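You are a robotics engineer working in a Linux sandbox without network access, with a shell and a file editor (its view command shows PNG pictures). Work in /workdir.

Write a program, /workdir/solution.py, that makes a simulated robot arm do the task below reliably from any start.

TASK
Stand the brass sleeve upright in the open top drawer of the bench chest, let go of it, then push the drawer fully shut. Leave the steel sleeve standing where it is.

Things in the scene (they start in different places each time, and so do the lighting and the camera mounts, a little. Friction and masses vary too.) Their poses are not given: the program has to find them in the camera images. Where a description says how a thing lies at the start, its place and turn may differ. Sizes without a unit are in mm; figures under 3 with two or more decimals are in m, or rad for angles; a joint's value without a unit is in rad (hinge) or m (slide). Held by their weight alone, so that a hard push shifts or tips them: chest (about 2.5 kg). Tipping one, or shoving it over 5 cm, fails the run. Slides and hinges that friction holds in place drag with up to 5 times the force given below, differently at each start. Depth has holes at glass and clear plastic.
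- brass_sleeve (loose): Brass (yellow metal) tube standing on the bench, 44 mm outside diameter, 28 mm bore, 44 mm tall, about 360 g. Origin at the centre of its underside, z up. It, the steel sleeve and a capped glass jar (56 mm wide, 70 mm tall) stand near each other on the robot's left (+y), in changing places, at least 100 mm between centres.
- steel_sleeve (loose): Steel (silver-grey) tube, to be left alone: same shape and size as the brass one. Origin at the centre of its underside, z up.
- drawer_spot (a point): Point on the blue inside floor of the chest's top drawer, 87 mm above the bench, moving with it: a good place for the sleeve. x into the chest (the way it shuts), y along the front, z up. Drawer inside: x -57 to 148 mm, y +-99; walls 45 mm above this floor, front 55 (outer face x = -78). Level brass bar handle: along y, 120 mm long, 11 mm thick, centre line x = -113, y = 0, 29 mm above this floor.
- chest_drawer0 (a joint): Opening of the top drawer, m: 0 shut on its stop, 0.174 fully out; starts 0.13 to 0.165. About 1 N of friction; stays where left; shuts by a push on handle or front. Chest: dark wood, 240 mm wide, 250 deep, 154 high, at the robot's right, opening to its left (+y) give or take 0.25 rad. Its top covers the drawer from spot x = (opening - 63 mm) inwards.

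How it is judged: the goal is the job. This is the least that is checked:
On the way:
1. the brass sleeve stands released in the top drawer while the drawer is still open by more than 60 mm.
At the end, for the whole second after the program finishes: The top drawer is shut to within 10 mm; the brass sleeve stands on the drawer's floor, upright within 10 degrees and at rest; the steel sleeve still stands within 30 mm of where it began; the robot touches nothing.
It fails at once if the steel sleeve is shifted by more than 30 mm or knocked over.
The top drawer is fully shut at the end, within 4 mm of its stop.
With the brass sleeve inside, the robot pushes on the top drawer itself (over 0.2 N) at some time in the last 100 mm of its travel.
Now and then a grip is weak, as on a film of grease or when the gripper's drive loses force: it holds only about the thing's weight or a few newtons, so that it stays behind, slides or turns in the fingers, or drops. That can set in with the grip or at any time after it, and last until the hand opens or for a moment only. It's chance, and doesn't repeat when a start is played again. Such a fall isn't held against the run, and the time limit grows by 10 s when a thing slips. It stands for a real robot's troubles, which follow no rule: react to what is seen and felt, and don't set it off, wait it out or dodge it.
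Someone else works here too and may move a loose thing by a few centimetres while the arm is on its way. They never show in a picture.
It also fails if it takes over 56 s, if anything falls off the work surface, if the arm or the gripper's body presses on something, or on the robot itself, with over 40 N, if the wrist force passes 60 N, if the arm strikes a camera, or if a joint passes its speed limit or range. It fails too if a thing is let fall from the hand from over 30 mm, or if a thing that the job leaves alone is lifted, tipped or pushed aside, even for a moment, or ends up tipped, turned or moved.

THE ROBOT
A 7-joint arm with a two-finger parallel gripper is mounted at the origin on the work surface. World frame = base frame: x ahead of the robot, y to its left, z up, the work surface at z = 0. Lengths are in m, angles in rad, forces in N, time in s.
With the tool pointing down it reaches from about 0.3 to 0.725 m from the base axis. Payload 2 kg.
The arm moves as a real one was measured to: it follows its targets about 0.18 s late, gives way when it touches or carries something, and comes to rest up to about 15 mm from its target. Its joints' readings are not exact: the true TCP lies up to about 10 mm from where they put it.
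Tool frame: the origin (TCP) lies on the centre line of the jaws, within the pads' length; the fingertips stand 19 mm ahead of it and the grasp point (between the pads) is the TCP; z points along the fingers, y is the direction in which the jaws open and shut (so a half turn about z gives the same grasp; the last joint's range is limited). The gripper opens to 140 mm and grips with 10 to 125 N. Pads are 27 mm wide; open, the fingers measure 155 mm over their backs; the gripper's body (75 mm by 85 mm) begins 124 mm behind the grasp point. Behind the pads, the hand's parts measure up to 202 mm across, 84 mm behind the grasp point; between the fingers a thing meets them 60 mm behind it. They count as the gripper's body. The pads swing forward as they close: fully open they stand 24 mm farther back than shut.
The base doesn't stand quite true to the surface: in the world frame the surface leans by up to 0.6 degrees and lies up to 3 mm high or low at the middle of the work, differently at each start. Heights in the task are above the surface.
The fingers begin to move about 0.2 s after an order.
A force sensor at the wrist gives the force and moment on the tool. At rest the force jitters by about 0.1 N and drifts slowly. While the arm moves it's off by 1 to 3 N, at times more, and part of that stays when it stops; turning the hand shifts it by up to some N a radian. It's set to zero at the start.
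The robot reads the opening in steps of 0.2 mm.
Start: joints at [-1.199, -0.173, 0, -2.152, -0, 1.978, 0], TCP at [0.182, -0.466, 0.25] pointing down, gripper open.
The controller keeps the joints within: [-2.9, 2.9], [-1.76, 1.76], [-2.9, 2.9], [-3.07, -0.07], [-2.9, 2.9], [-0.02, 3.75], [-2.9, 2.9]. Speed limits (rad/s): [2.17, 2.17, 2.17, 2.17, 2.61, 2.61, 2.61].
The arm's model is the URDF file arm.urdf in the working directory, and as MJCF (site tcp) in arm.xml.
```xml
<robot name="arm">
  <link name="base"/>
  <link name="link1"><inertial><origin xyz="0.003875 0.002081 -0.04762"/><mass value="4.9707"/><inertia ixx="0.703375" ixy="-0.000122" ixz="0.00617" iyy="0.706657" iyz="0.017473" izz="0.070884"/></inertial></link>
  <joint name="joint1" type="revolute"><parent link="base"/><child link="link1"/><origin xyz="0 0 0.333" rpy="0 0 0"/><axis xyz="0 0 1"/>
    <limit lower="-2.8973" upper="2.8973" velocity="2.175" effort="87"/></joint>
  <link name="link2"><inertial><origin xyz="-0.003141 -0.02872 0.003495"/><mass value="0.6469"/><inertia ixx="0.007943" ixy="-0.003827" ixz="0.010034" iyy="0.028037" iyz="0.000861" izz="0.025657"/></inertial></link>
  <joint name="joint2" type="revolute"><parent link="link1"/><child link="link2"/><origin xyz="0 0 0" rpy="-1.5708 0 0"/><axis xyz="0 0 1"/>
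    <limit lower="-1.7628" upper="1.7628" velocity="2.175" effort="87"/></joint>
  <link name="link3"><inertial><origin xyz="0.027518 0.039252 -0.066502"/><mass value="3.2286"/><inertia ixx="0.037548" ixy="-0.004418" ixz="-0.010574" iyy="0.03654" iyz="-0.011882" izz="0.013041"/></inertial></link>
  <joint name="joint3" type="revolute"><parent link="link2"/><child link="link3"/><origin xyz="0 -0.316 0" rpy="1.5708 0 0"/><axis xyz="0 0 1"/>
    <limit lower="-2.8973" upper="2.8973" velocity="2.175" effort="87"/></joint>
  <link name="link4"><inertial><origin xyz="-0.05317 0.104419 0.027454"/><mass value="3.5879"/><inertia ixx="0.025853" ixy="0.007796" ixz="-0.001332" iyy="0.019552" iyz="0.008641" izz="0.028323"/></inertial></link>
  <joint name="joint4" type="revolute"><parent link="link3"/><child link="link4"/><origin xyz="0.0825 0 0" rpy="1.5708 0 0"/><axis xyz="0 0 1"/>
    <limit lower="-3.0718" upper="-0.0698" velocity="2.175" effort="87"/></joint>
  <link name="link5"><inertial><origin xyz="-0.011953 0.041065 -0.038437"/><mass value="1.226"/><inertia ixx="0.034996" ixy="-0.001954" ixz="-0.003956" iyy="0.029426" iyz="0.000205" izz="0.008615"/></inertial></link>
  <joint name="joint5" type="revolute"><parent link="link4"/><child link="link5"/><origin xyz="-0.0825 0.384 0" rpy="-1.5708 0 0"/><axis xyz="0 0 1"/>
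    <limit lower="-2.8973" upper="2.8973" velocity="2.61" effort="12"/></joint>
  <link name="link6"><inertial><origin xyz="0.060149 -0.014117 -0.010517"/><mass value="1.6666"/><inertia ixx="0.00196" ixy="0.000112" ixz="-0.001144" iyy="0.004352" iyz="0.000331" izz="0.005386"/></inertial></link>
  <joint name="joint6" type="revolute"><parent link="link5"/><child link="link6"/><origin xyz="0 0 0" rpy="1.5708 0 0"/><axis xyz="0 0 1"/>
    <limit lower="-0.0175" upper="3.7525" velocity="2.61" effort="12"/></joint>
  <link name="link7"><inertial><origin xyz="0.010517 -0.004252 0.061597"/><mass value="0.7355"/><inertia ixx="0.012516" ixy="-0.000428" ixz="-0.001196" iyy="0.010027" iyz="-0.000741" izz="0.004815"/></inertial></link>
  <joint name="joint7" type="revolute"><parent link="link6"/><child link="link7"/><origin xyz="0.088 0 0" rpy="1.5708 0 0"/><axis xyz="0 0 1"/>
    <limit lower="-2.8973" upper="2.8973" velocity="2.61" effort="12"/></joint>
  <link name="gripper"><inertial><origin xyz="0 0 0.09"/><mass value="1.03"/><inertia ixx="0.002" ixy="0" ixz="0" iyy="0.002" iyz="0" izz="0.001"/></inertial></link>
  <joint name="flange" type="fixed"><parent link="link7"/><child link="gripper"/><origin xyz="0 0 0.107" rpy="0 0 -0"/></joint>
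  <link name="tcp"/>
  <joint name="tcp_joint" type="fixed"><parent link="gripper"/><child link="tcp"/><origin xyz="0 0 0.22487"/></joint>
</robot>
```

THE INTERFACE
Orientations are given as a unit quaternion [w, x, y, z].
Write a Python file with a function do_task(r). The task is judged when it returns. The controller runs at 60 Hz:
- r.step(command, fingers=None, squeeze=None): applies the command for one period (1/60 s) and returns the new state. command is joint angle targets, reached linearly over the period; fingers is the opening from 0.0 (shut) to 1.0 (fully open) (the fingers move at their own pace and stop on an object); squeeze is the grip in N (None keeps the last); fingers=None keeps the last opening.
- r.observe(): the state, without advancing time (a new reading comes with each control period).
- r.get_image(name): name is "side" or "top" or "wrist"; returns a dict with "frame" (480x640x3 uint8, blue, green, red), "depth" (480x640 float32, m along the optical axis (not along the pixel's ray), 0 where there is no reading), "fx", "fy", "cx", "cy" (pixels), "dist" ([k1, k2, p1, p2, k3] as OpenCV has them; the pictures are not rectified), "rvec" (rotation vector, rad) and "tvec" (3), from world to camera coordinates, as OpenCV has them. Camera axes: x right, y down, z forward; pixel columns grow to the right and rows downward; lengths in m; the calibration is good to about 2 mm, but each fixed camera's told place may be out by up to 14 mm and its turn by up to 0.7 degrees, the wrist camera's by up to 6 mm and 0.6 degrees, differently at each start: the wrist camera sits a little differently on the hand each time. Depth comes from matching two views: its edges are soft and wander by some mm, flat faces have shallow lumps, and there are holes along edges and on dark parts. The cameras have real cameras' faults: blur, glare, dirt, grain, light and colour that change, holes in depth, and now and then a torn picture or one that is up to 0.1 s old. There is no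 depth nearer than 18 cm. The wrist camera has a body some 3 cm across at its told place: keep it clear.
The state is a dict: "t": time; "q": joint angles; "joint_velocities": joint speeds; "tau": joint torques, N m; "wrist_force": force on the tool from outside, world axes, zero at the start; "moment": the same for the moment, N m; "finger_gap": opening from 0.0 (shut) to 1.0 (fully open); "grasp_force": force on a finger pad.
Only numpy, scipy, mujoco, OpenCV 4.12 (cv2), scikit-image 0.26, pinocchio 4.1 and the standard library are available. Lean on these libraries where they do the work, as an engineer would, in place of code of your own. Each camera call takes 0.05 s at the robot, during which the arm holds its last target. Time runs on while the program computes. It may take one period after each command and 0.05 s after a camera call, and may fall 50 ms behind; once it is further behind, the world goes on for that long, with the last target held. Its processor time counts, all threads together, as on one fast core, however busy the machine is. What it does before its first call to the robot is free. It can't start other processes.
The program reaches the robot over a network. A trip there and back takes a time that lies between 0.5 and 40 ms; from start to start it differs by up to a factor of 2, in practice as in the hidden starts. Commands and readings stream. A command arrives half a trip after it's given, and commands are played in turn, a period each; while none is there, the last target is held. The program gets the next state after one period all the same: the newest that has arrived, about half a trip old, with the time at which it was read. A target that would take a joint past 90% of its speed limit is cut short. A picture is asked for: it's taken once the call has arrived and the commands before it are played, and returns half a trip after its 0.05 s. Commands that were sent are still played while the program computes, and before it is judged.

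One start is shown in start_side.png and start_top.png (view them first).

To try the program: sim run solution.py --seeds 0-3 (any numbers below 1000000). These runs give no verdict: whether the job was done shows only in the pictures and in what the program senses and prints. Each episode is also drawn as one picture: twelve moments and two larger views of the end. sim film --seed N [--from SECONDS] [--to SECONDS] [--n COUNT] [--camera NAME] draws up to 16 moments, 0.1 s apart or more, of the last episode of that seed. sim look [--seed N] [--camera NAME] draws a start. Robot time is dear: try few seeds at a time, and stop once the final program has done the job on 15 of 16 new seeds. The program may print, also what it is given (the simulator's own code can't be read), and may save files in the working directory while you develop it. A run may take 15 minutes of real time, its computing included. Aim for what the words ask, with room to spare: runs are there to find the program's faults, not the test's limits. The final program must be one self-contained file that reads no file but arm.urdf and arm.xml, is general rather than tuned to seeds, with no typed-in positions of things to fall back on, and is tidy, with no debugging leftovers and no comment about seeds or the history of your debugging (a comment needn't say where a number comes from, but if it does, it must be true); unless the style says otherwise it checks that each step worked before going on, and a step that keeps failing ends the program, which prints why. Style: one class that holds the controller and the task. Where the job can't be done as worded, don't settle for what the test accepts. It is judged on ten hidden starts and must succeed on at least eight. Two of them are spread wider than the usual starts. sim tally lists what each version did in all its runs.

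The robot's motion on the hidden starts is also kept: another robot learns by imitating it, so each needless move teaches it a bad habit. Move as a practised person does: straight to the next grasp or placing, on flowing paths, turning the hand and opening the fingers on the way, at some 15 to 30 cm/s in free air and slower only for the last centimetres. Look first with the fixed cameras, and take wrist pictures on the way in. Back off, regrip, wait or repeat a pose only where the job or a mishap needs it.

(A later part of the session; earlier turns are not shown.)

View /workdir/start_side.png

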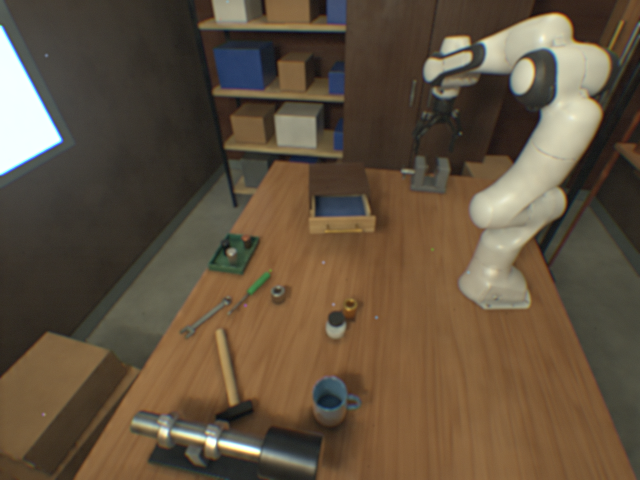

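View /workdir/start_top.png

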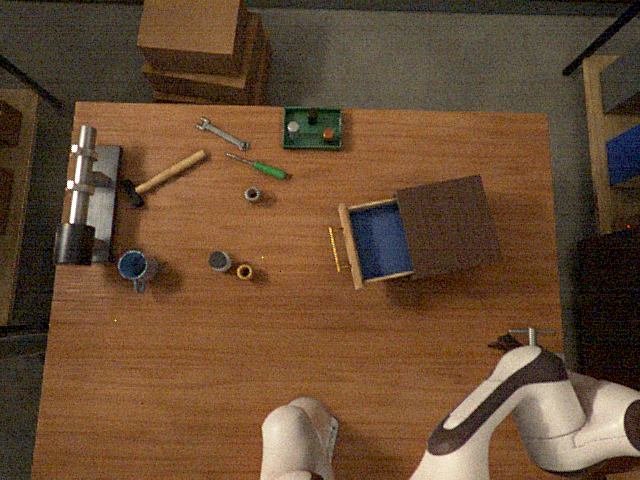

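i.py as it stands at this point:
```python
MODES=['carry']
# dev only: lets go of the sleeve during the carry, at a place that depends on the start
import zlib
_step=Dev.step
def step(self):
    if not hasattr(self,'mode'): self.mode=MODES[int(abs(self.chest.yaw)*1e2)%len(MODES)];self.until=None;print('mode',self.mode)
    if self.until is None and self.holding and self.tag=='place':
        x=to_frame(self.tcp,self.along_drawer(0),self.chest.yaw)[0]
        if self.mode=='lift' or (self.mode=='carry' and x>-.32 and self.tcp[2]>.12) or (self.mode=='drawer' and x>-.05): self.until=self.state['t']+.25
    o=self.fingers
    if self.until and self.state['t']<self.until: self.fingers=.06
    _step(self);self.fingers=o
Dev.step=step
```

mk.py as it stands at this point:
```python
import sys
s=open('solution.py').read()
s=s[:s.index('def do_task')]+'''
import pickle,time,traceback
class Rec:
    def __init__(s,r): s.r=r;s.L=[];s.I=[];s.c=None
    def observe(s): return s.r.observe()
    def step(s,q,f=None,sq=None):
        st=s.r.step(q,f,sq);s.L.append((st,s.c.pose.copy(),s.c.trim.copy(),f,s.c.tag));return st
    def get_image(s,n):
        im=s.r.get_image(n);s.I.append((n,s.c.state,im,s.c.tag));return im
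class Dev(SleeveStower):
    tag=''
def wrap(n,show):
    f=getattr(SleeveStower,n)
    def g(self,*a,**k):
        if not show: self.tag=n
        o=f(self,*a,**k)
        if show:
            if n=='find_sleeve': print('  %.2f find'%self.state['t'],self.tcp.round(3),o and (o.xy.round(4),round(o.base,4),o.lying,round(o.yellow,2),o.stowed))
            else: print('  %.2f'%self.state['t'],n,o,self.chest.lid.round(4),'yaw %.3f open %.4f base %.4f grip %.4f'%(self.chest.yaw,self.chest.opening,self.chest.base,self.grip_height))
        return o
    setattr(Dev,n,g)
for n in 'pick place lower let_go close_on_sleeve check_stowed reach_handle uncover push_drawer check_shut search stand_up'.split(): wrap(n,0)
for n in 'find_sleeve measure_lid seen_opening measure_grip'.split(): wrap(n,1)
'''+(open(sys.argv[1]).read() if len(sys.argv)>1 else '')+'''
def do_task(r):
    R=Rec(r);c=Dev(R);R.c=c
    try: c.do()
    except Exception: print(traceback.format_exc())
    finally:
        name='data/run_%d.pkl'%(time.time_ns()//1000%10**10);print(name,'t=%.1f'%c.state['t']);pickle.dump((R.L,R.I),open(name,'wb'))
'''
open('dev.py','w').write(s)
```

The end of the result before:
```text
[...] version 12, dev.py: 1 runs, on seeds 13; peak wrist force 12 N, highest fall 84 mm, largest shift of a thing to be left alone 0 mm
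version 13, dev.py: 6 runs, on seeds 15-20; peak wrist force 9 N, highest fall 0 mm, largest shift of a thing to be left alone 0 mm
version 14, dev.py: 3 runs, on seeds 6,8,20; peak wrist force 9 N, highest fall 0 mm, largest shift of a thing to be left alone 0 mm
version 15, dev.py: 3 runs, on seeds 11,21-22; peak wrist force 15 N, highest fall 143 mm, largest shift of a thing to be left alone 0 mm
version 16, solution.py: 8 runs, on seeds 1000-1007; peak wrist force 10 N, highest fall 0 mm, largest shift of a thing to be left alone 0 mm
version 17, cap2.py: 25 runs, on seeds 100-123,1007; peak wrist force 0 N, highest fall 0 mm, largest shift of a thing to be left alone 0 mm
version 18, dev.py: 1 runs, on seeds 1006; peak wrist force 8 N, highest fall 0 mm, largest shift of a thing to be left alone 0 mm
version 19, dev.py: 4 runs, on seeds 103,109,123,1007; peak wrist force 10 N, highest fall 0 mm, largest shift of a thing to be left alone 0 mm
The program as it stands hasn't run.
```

```bash
cd /workdir && (echo "MODES=['carry']"; cat inj_drop.py) > i.py && python3 mk.py i.py && sed -i 's/pickle.dump((R.L,R.I)/pickle.dump((R.L,R.I[:14])/' dev.py && sim run dev.py --seeds 11
```

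```text
seed 11: ran (22.93 s, 0.07 s of it while the program computed)
  peaks (forces smoothed over 0.04 s; joint_speed as a share of its limit): {'wrist_N': 8.09, 'joint_speed': 0.37}
  printed:
    mode carry
      2.91 find [0.552 0.016 0.182] (array([0.5905, 0.0315]), np.float64(-0.0007), None, np.float64(0.19), False)
      3.16 find [0.567 0.033 0.15 ] (array([0.5902, 0.032 ]), np.float64(-0.0006), None, np.float64(0.19), False)
      3.42 find [0.585 0.033 0.125] (array([0.5911, 0.0316]), np.float64(-0.0003), None, np.float64(0.19), False)
    6.2 s: the sleeve slipped from the fingers
      6.88 measure_lid True [ 0.525  -0.4121] yaw -1.804 open 0.1363 base 0.0017 grip 0.0296
      6.88 find [ 0.534 -0.257  0.214] None
      7.08 measure_lid True [ 0.525  -0.4122] yaw -1.803 open 0.1363 base 0.0018 grip 0.0296
      7.08 find [ 0.536 -0.257  0.208] None
      8.33 measure_lid False [ 0.525  -0.4122] yaw -1.803 open 0.1363 base 0.0018 grip 0.0296
      8.33 seen_opening 0.13700838653344788 [ 0.525  -0.4122] yaw -1.803 open 0.1363 base 0.0018 grip 0.0296
      8.33 find [ 0.572 -0.094  0.207] (array([ 0.6374, -0.2434]), np.float64(0.0014), None, np.float64(0.2), False)
      8.54 measure_lid False [ 0.5252 -0.4115] yaw -1.803 open 0.1363 base 0.0018 grip 0.0296
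      8.54 seen_opening None [ 0.5252 -0.4115] yaw -1.803 open 0.1363 base 0.0018 grip 0.0296
      8.54 find [ 0.573 -0.085  0.207] (array([ 0.6378, -0.2432]), np.float64(0.0015), None, np.float64(0.2), False)
      9.42 measure_lid False [ 0.5252 -0.4115] yaw -1.803 open 0.1363 base 0.0018 grip 0.0296
      9.42 seen_opening 0.13373594524787985 [ 0.5252 -0.4115] yaw -1.803 open 0.1363 base 0.0018 grip 0.0296
      9.42 find [ 0.577 -0.18   0.206] None
      9.62 measure_lid False [ 0.5246 -0.414 ] yaw -1.803 open 0.1363 base 0.0018 grip 0.0296
      9.62 seen_opening 0.13669903892855562 [ 0.5246 -0.414 ] yaw -1.803 open 0.1363 base 0.0018 grip 0.0296
      9.62 find [ 0.578 -0.187  0.207] None
      12.61 measure_lid False [ 0.5247 -0.4136] yaw -1.803 open 0.0913 base 0.0018 grip 0.0296
      12.61 seen_opening 0.08720062643788491 [ 0.5247 -0.4136] yaw -1.803 open 0.0913 base 0.0018 grip 0.0296
      12.61 find [ 0.615 -0.24   0.187] (array([ 0.6365, -0.244 ]), np.float64(0.0016), None, np.float64(0.19), False)
      12.87 measure_lid False [ 0.5237 -0.4176] yaw -1.803 open 0.0913 base 0.0018 grip 0.0296
      12.87 seen_opening 0.09174692004693528 [ 0.5237 -0.4176] yaw -1.803 open 0.0913 base 0.0018 grip 0.0296
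      12.87 find [ 0.633 -0.242  0.182] (array([ 0.6364, -0.2446]), np.float64(0.0015), None, np.float64(0.19), False)
      13.12 measure_lid False [ 0.5238 -0.4172] yaw -1.803 open 0.0913 base 0.0018 grip 0.0296
      13.12 seen_opening 0.09108278928719095 [ 0.5238 -0.4172] yaw -1.803 open 0.0913 base 0.0018 grip 0.0296
      13.12 find [ 0.635 -0.243  0.18 ] (array([ 0.6361, -0.2443]), np.float64(0.0012), None, np.float64(0.19), False)
      13.38 measure_lid False [ 0.5238 -0.4174] yaw -1.803 open 0.0913 base 0.0018 grip 0.0296
      13.38 seen_opening 0.09127903265840766 [ 0.5238 -0.4174] yaw -1.803 open 0.0913 base 0.0018 grip 0.0296
      13.38 find [ 0.636 -0.244  0.155] (array([ 0.6358, -0.2436]), np.float64(0.0016), None, np.float64(0.19), False)
      13.63 measure_lid False [ 0.5238 -0.4174] yaw -1.803 open 0.0913 base 0.0018 grip 0.0296
      13.63 seen_opening None [ 0.5238 -0.4174] yaw -1.803 open 0.0913 base 0.0018 grip 0.0296
      13.63 find [ 0.637 -0.244  0.127] (array([ 0.6362, -0.2441]), np.float64(0.0016), None, np.float64(0.19), False)
      16.45 measure_lid True [ 0.5238 -0.4142] yaw -1.803 open 0.0913 base 0.0025 grip 0.0301
      16.45 measure_grip None [ 0.5238 -0.4142] yaw -1.803 open 0.0913 base 0.0025 grip 0.0301
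      16.70 measure_lid True [ 0.5235 -0.4141] yaw -1.803 open 0.0913 base 0.0022 grip 0.0301
      16.70 measure_grip None [ 0.5235 -0.4141] yaw -1.803 open 0.0913 base 0.0022 grip 0.0301
      18.56 find [ 0.535 -0.365  0.177] (array([ 0.5322, -0.3751]), np.float64(0.0884), None, np.float64(0.19), True)
      21.57 measure_lid True [ 0.5241 -0.4133] yaw -1.805 open 0.0009 base 0.0023 grip 0.0301
      21.57 seen_opening -0.0009601968050322925 [ 0.5241 -0.4133] yaw -1.805 open 0.0009 base 0.0023 grip 0.0301
    Done: the sleeve is in and the drawer's gap measures -1.0 mm.
    data/run_5089064268.pkl t=21.6
seed 11 drawn, picture: /workdir/pics/film_79_11.png
1 run
```

```bash
cd /workdir && sim run solution.py --seeds 2000-2007
```

```text
seed 2000: ran (14.85 s, 0.09 s of it while the program computed)
  peaks (forces smoothed over 0.04 s; joint_speed as a share of its limit): {'wrist_N': 8.65, 'joint_speed': 0.36}; upsets: ['brass_sleeve was moved 18 mm at 2.7 s']
  printed:
    Done: the sleeve is in and the drawer's gap measures -0.8 mm.
seed 2001: ran (13.92 s, 0.1 s of it while the program computed)
  peaks (forces smoothed over 0.04 s; joint_speed as a share of its limit): {'wrist_N': 9.01, 'joint_speed': 0.36}
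  printed:
    Done: the sleeve is in and the drawer's gap measures -1.2 mm.
seed 2002: ran (13.85 s, 0.09 s of it while the program computed)
  peaks (forces smoothed over 0.04 s; joint_speed as a share of its limit): {'wrist_N': 8.67, 'joint_speed': 0.37}
  printed:
    Done: the sleeve is in and the drawer's gap measures -0.5 mm.
seed 2003: ran (13.73 s, 0.09 s of it while the program computed)
  peaks (forces smoothed over 0.04 s; joint_speed as a share of its limit): {'wrist_N': 9.34, 'joint_speed': 0.36}
  printed:
    Done: the sleeve is in and the drawer's gap measures -0.9 mm.
seed 2004: ran (14.37 s, 0.07 s of it while the program computed)
  peaks (forces smoothed over 0.04 s; joint_speed as a share of its limit): {'wrist_N': 8.3, 'joint_speed': 0.33}; upsets: ['brass_sleeve was moved 35 mm at 2.6 s']
  printed:
    Done: the sleeve is in and the drawer's gap measures -0.5 mm.
seed 2005: ran (13.97 s, 0.06 s of it while the program computed)
  peaks (forces smoothed over 0.04 s; joint_speed as a share of its limit): {'wrist_N': 9.38, 'joint_speed': 0.35}; upsets: ['brass_sleeve was moved 27 mm at 2.9 s']
  printed:
    Done: the sleeve is in and the drawer's gap measures -1.1 mm.
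seed 2006: ran (15.3 s, 0.12 s of it while the program computed)
  peaks (forces smoothed over 0.04 s; joint_speed as a share of its limit): {'wrist_N': 8.81, 'joint_speed': 0.33}; upsets: ['brass_sleeve was moved 24 mm at 3.1 s']
  printed:
    Done: the sleeve is in and the drawer's gap measures -1.1 mm.
seed 2007: ran (14.77 s, 0.07 s of it while the program computed)
  peaks (forces smoothed over 0.04 s; joint_speed as a share of its limit): {'wrist_N': 8.87, 'joint_speed': 0.35}; upsets: ['brass_sleeve was moved 34 mm at 3.0 s']
  printed:
    Done: the sleeve is in and the drawer's gap measures -0.8 mm.
seed 2000 drawn, picture: /workdir/pics/film_87_2000.png
seed 2001 drawn, picture: /workdir/pics/film_87_2001.png
seed 2002 drawn, picture: /workdir/pics/film_87_2002.png
seed 2003 drawn, picture: /workdir/pics/film_87_2003.png
seed 2004 drawn, picture: /workdir/pics/film_87_2004.png
seed 2005 drawn, picture: /workdir/pics/film_87_2005.png
seed 2006 drawn, picture: /workdir/pics/film_87_2006.png
seed 2007 drawn, picture: /workdir/pics/film_87_2007.png
8 run
```

View /workdir/pics/film_87_2004.png

View /workdir/pics/film_87_2006.png

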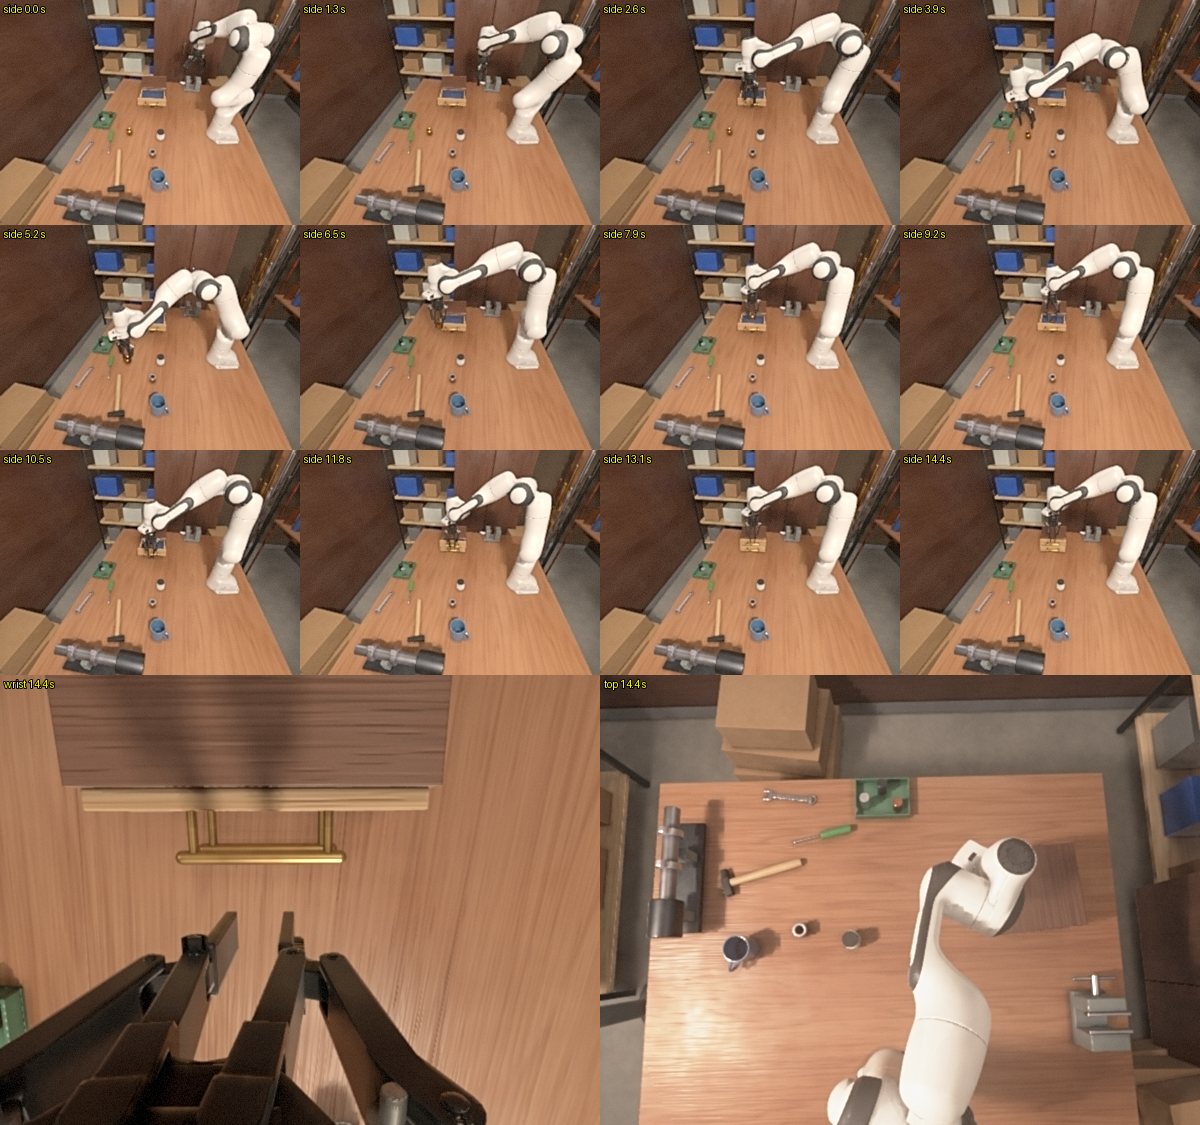

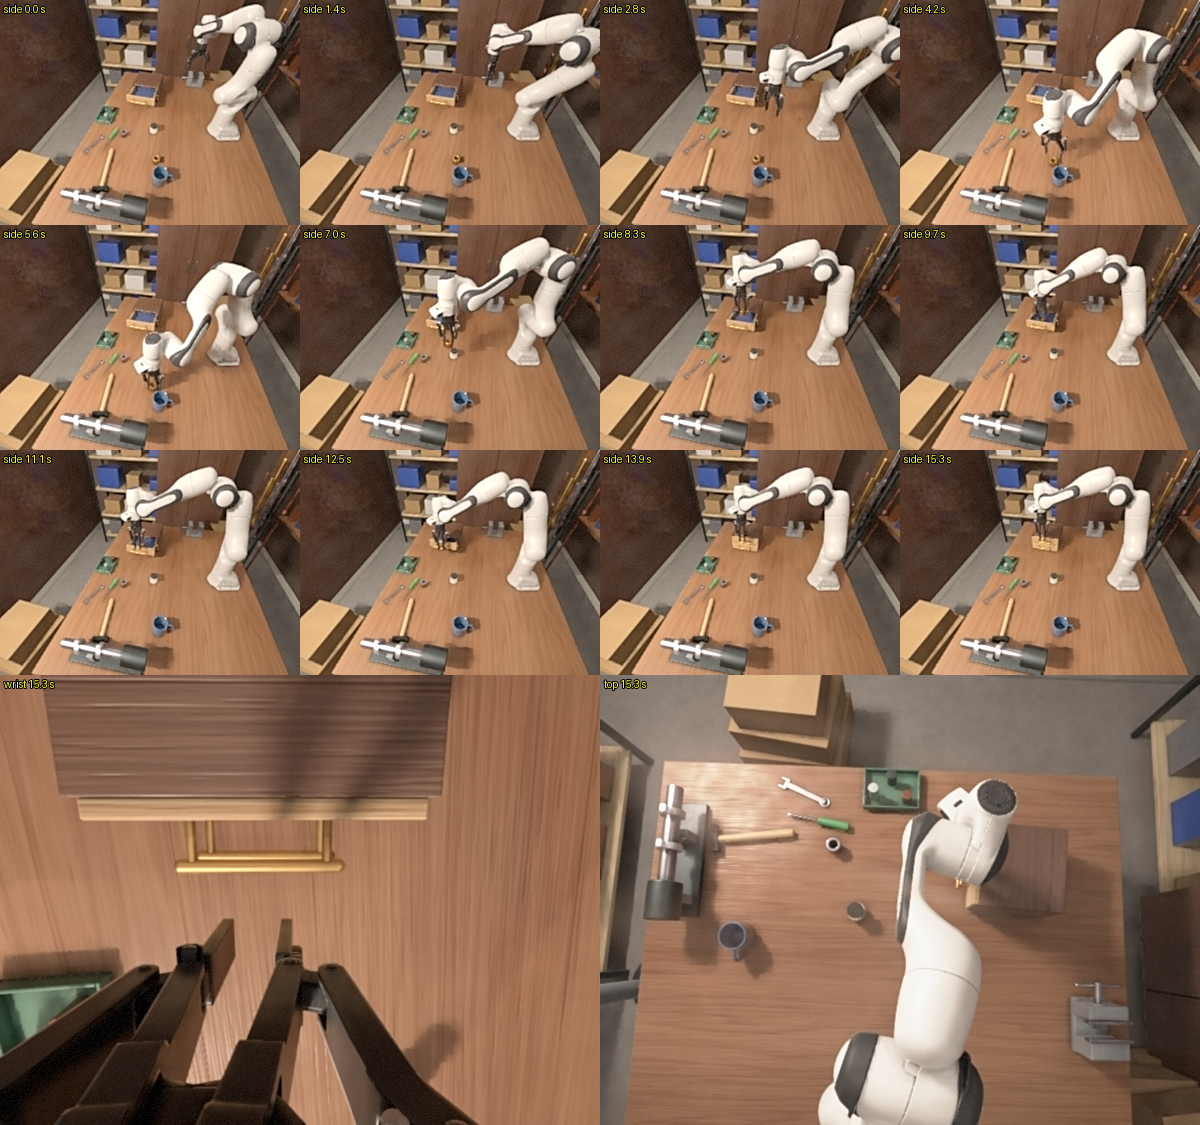

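```bash
cd /workdir && sim run solution.py --seeds 2008-2015; sim tally | tail -4
```

```text
seed 2008: ran (15.71 s, 0.08 s of it while the program computed)
  peaks (forces smoothed over 0.04 s; joint_speed as a share of its limit): {'wrist_N': 8.93, 'joint_speed': 0.37}
  printed:
    Done: the sleeve is in and the drawer's gap measures -1.1 mm.
seed 2009: ran (15.06 s, 0.09 s of it while the program computed)
  peaks (forces smoothed over 0.04 s; joint_speed as a share of its limit): {'wrist_N': 8.96, 'joint_speed': 0.41}; upsets: ['brass_sleeve was moved 31 mm at 3.3 s']
  printed:
    Done: the sleeve is in and the drawer's gap measures -0.3 mm.
seed 2010: ran (14.35 s, 0.1 s of it while the program computed)
  peaks (forces smoothed over 0.04 s; joint_speed as a share of its limit): {'wrist_N': 8.67, 'joint_speed': 0.51}
  printed:
    Done: the sleeve is in and the drawer's gap measures -0.7 mm.
seed 2011: ran (13.99 s, 0.09 s of it while the program computed)
  peaks (forces smoothed over 0.04 s; joint_speed as a share of its limit): {'wrist_N': 7.0, 'joint_speed': 0.35}; upsets: ['brass_sleeve was moved 30 mm at 2.9 s']
  printed:
    Done: the sleeve is in and the drawer's gap measures -0.6 mm.
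seed 2012: ran (13.68 s, 0.07 s of it while the program computed)
  peaks (forces smoothed over 0.04 s; joint_speed as a share of its limit): {'wrist_N': 8.7, 'joint_speed': 0.32}
  printed:
    Done: the sleeve is in and the drawer's gap measures -0.3 mm.
seed 2013: ran (14.3 s, 0.07 s of it while the program computed)
  peaks (forces smoothed over 0.04 s; joint_speed as a share of its limit): {'wrist_N': 9.9, 'joint_speed': 0.36}; upsets: ['brass_sleeve was moved 24 mm at 2.6 s']
  printed:
    Done: the sleeve is in and the drawer's gap measures -0.6 mm.
seed 2014: ran (13.87 s, 0.07 s of it while the program computed)
  peaks (forces smoothed over 0.04 s; joint_speed as a share of its limit): {'wrist_N': 9.45, 'joint_speed': 0.35}; upsets: ['brass_sleeve was moved 28 mm at 2.4 s']
  printed:
    Done: the sleeve is in and the drawer's gap measures -0.9 mm.
seed 2015: ran (15.49 s, 0.08 s of it while the program computed)
  peaks (forces smoothed over 0.04 s; joint_speed as a share of its limit): {'wrist_N': 8.08, 'joint_speed': 0.47}; upsets: ['brass_sleeve was moved 31 mm at 3.2 s']
  printed:
    Done: the sleeve is in and the drawer's gap measures -0.5 mm.
seed 2008 drawn, picture: /workdir/pics/film_95_2008.png
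seed 2009 drawn, picture: /workdir/pics/film_95_2009.png
seed 2010 drawn, picture: /workdir/pics/film_95_2010.png
seed 2011 drawn, picture: /workdir/pics/film_95_2011.png
seed 2012 drawn, picture: /workdir/pics/film_95_2012.png
seed 2013 drawn, picture: /workdir/pics/film_95_2013.png
seed 2014 drawn, picture: /workdir/pics/film_95_2014.png
seed 2015 drawn, picture: /workdir/pics/film_95_2015.png
8 run
version 18, dev.py: 1 runs, on seeds 1006; peak wrist force 8 N, highest fall 0 mm, largest shift of a thing to be left alone 0 mm
version 19, dev.py: 4 runs, on seeds 103,109,123,1007; peak wrist force 10 N, highest fall 0 mm, largest shift of a thing to be left alone 0 mm
version 20, dev.py: 1 runs, on seeds 11; peak wrist force 8 N, highest fall 130 mm, largest shift of a thing to be left alone 0 mm
version 21, solution.py as it stands: 16 runs, on seeds 2000-2015; peak wrist force 10 N, highest fall 0 mm, largest shift of a thing to be left alone 0 mm
```

```bash
cd /workdir && python3 -c "
import cv2,glob,numpy as np
fs=sorted(glob.glob('pics/film_87_20*.png')+glob.glob('pics/film_95_20*.png'),key=lambda f:f[-8:])
t=[]
for f in fs:
    i=cv2.imread(f)[675:]; i=cv2.resize(i,(600,225),interpolation=cv2.INTER_AREA); cv2.putText(i,f[-8:-4],(5,215),0,.7,(0,255,255),2); t.append(i)
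for k in (0,1):
    s=t[8*k:8*k+8]
    cv2.imwrite(f'pics/ends{k}.png',np.vstack([np.hstack(s[j:j+2]) for j in range(0,8,2)]))
"
```

View /workdir/pics/ends0.png

View /workdir/pics/ends1.png

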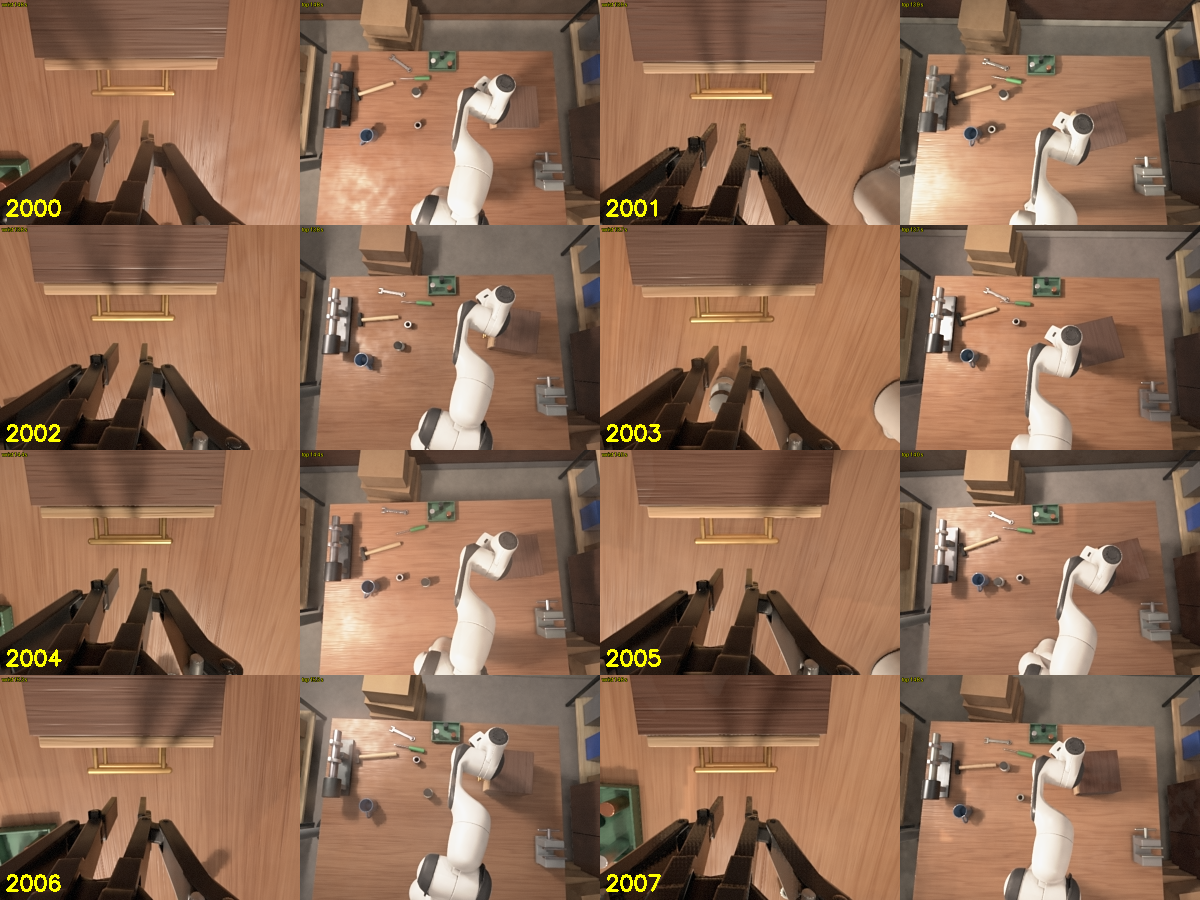

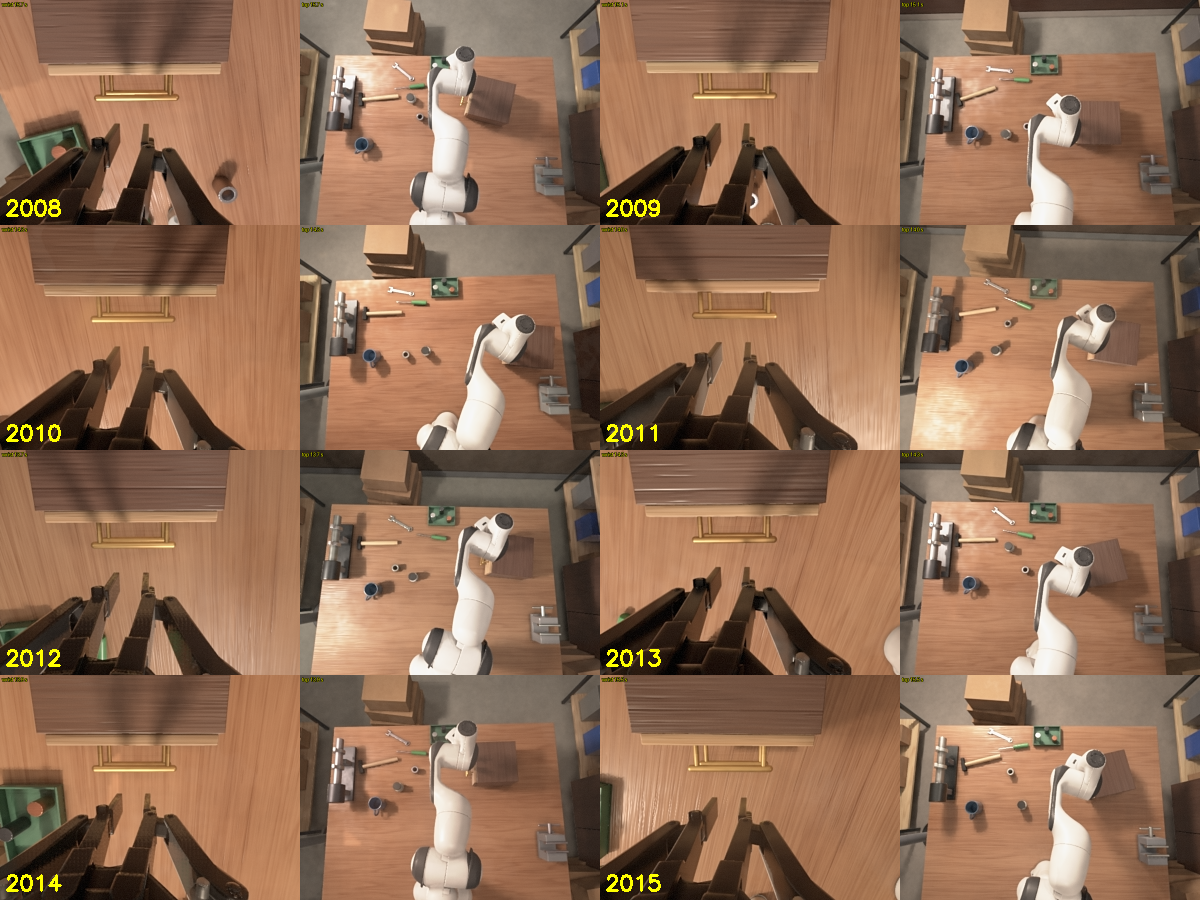

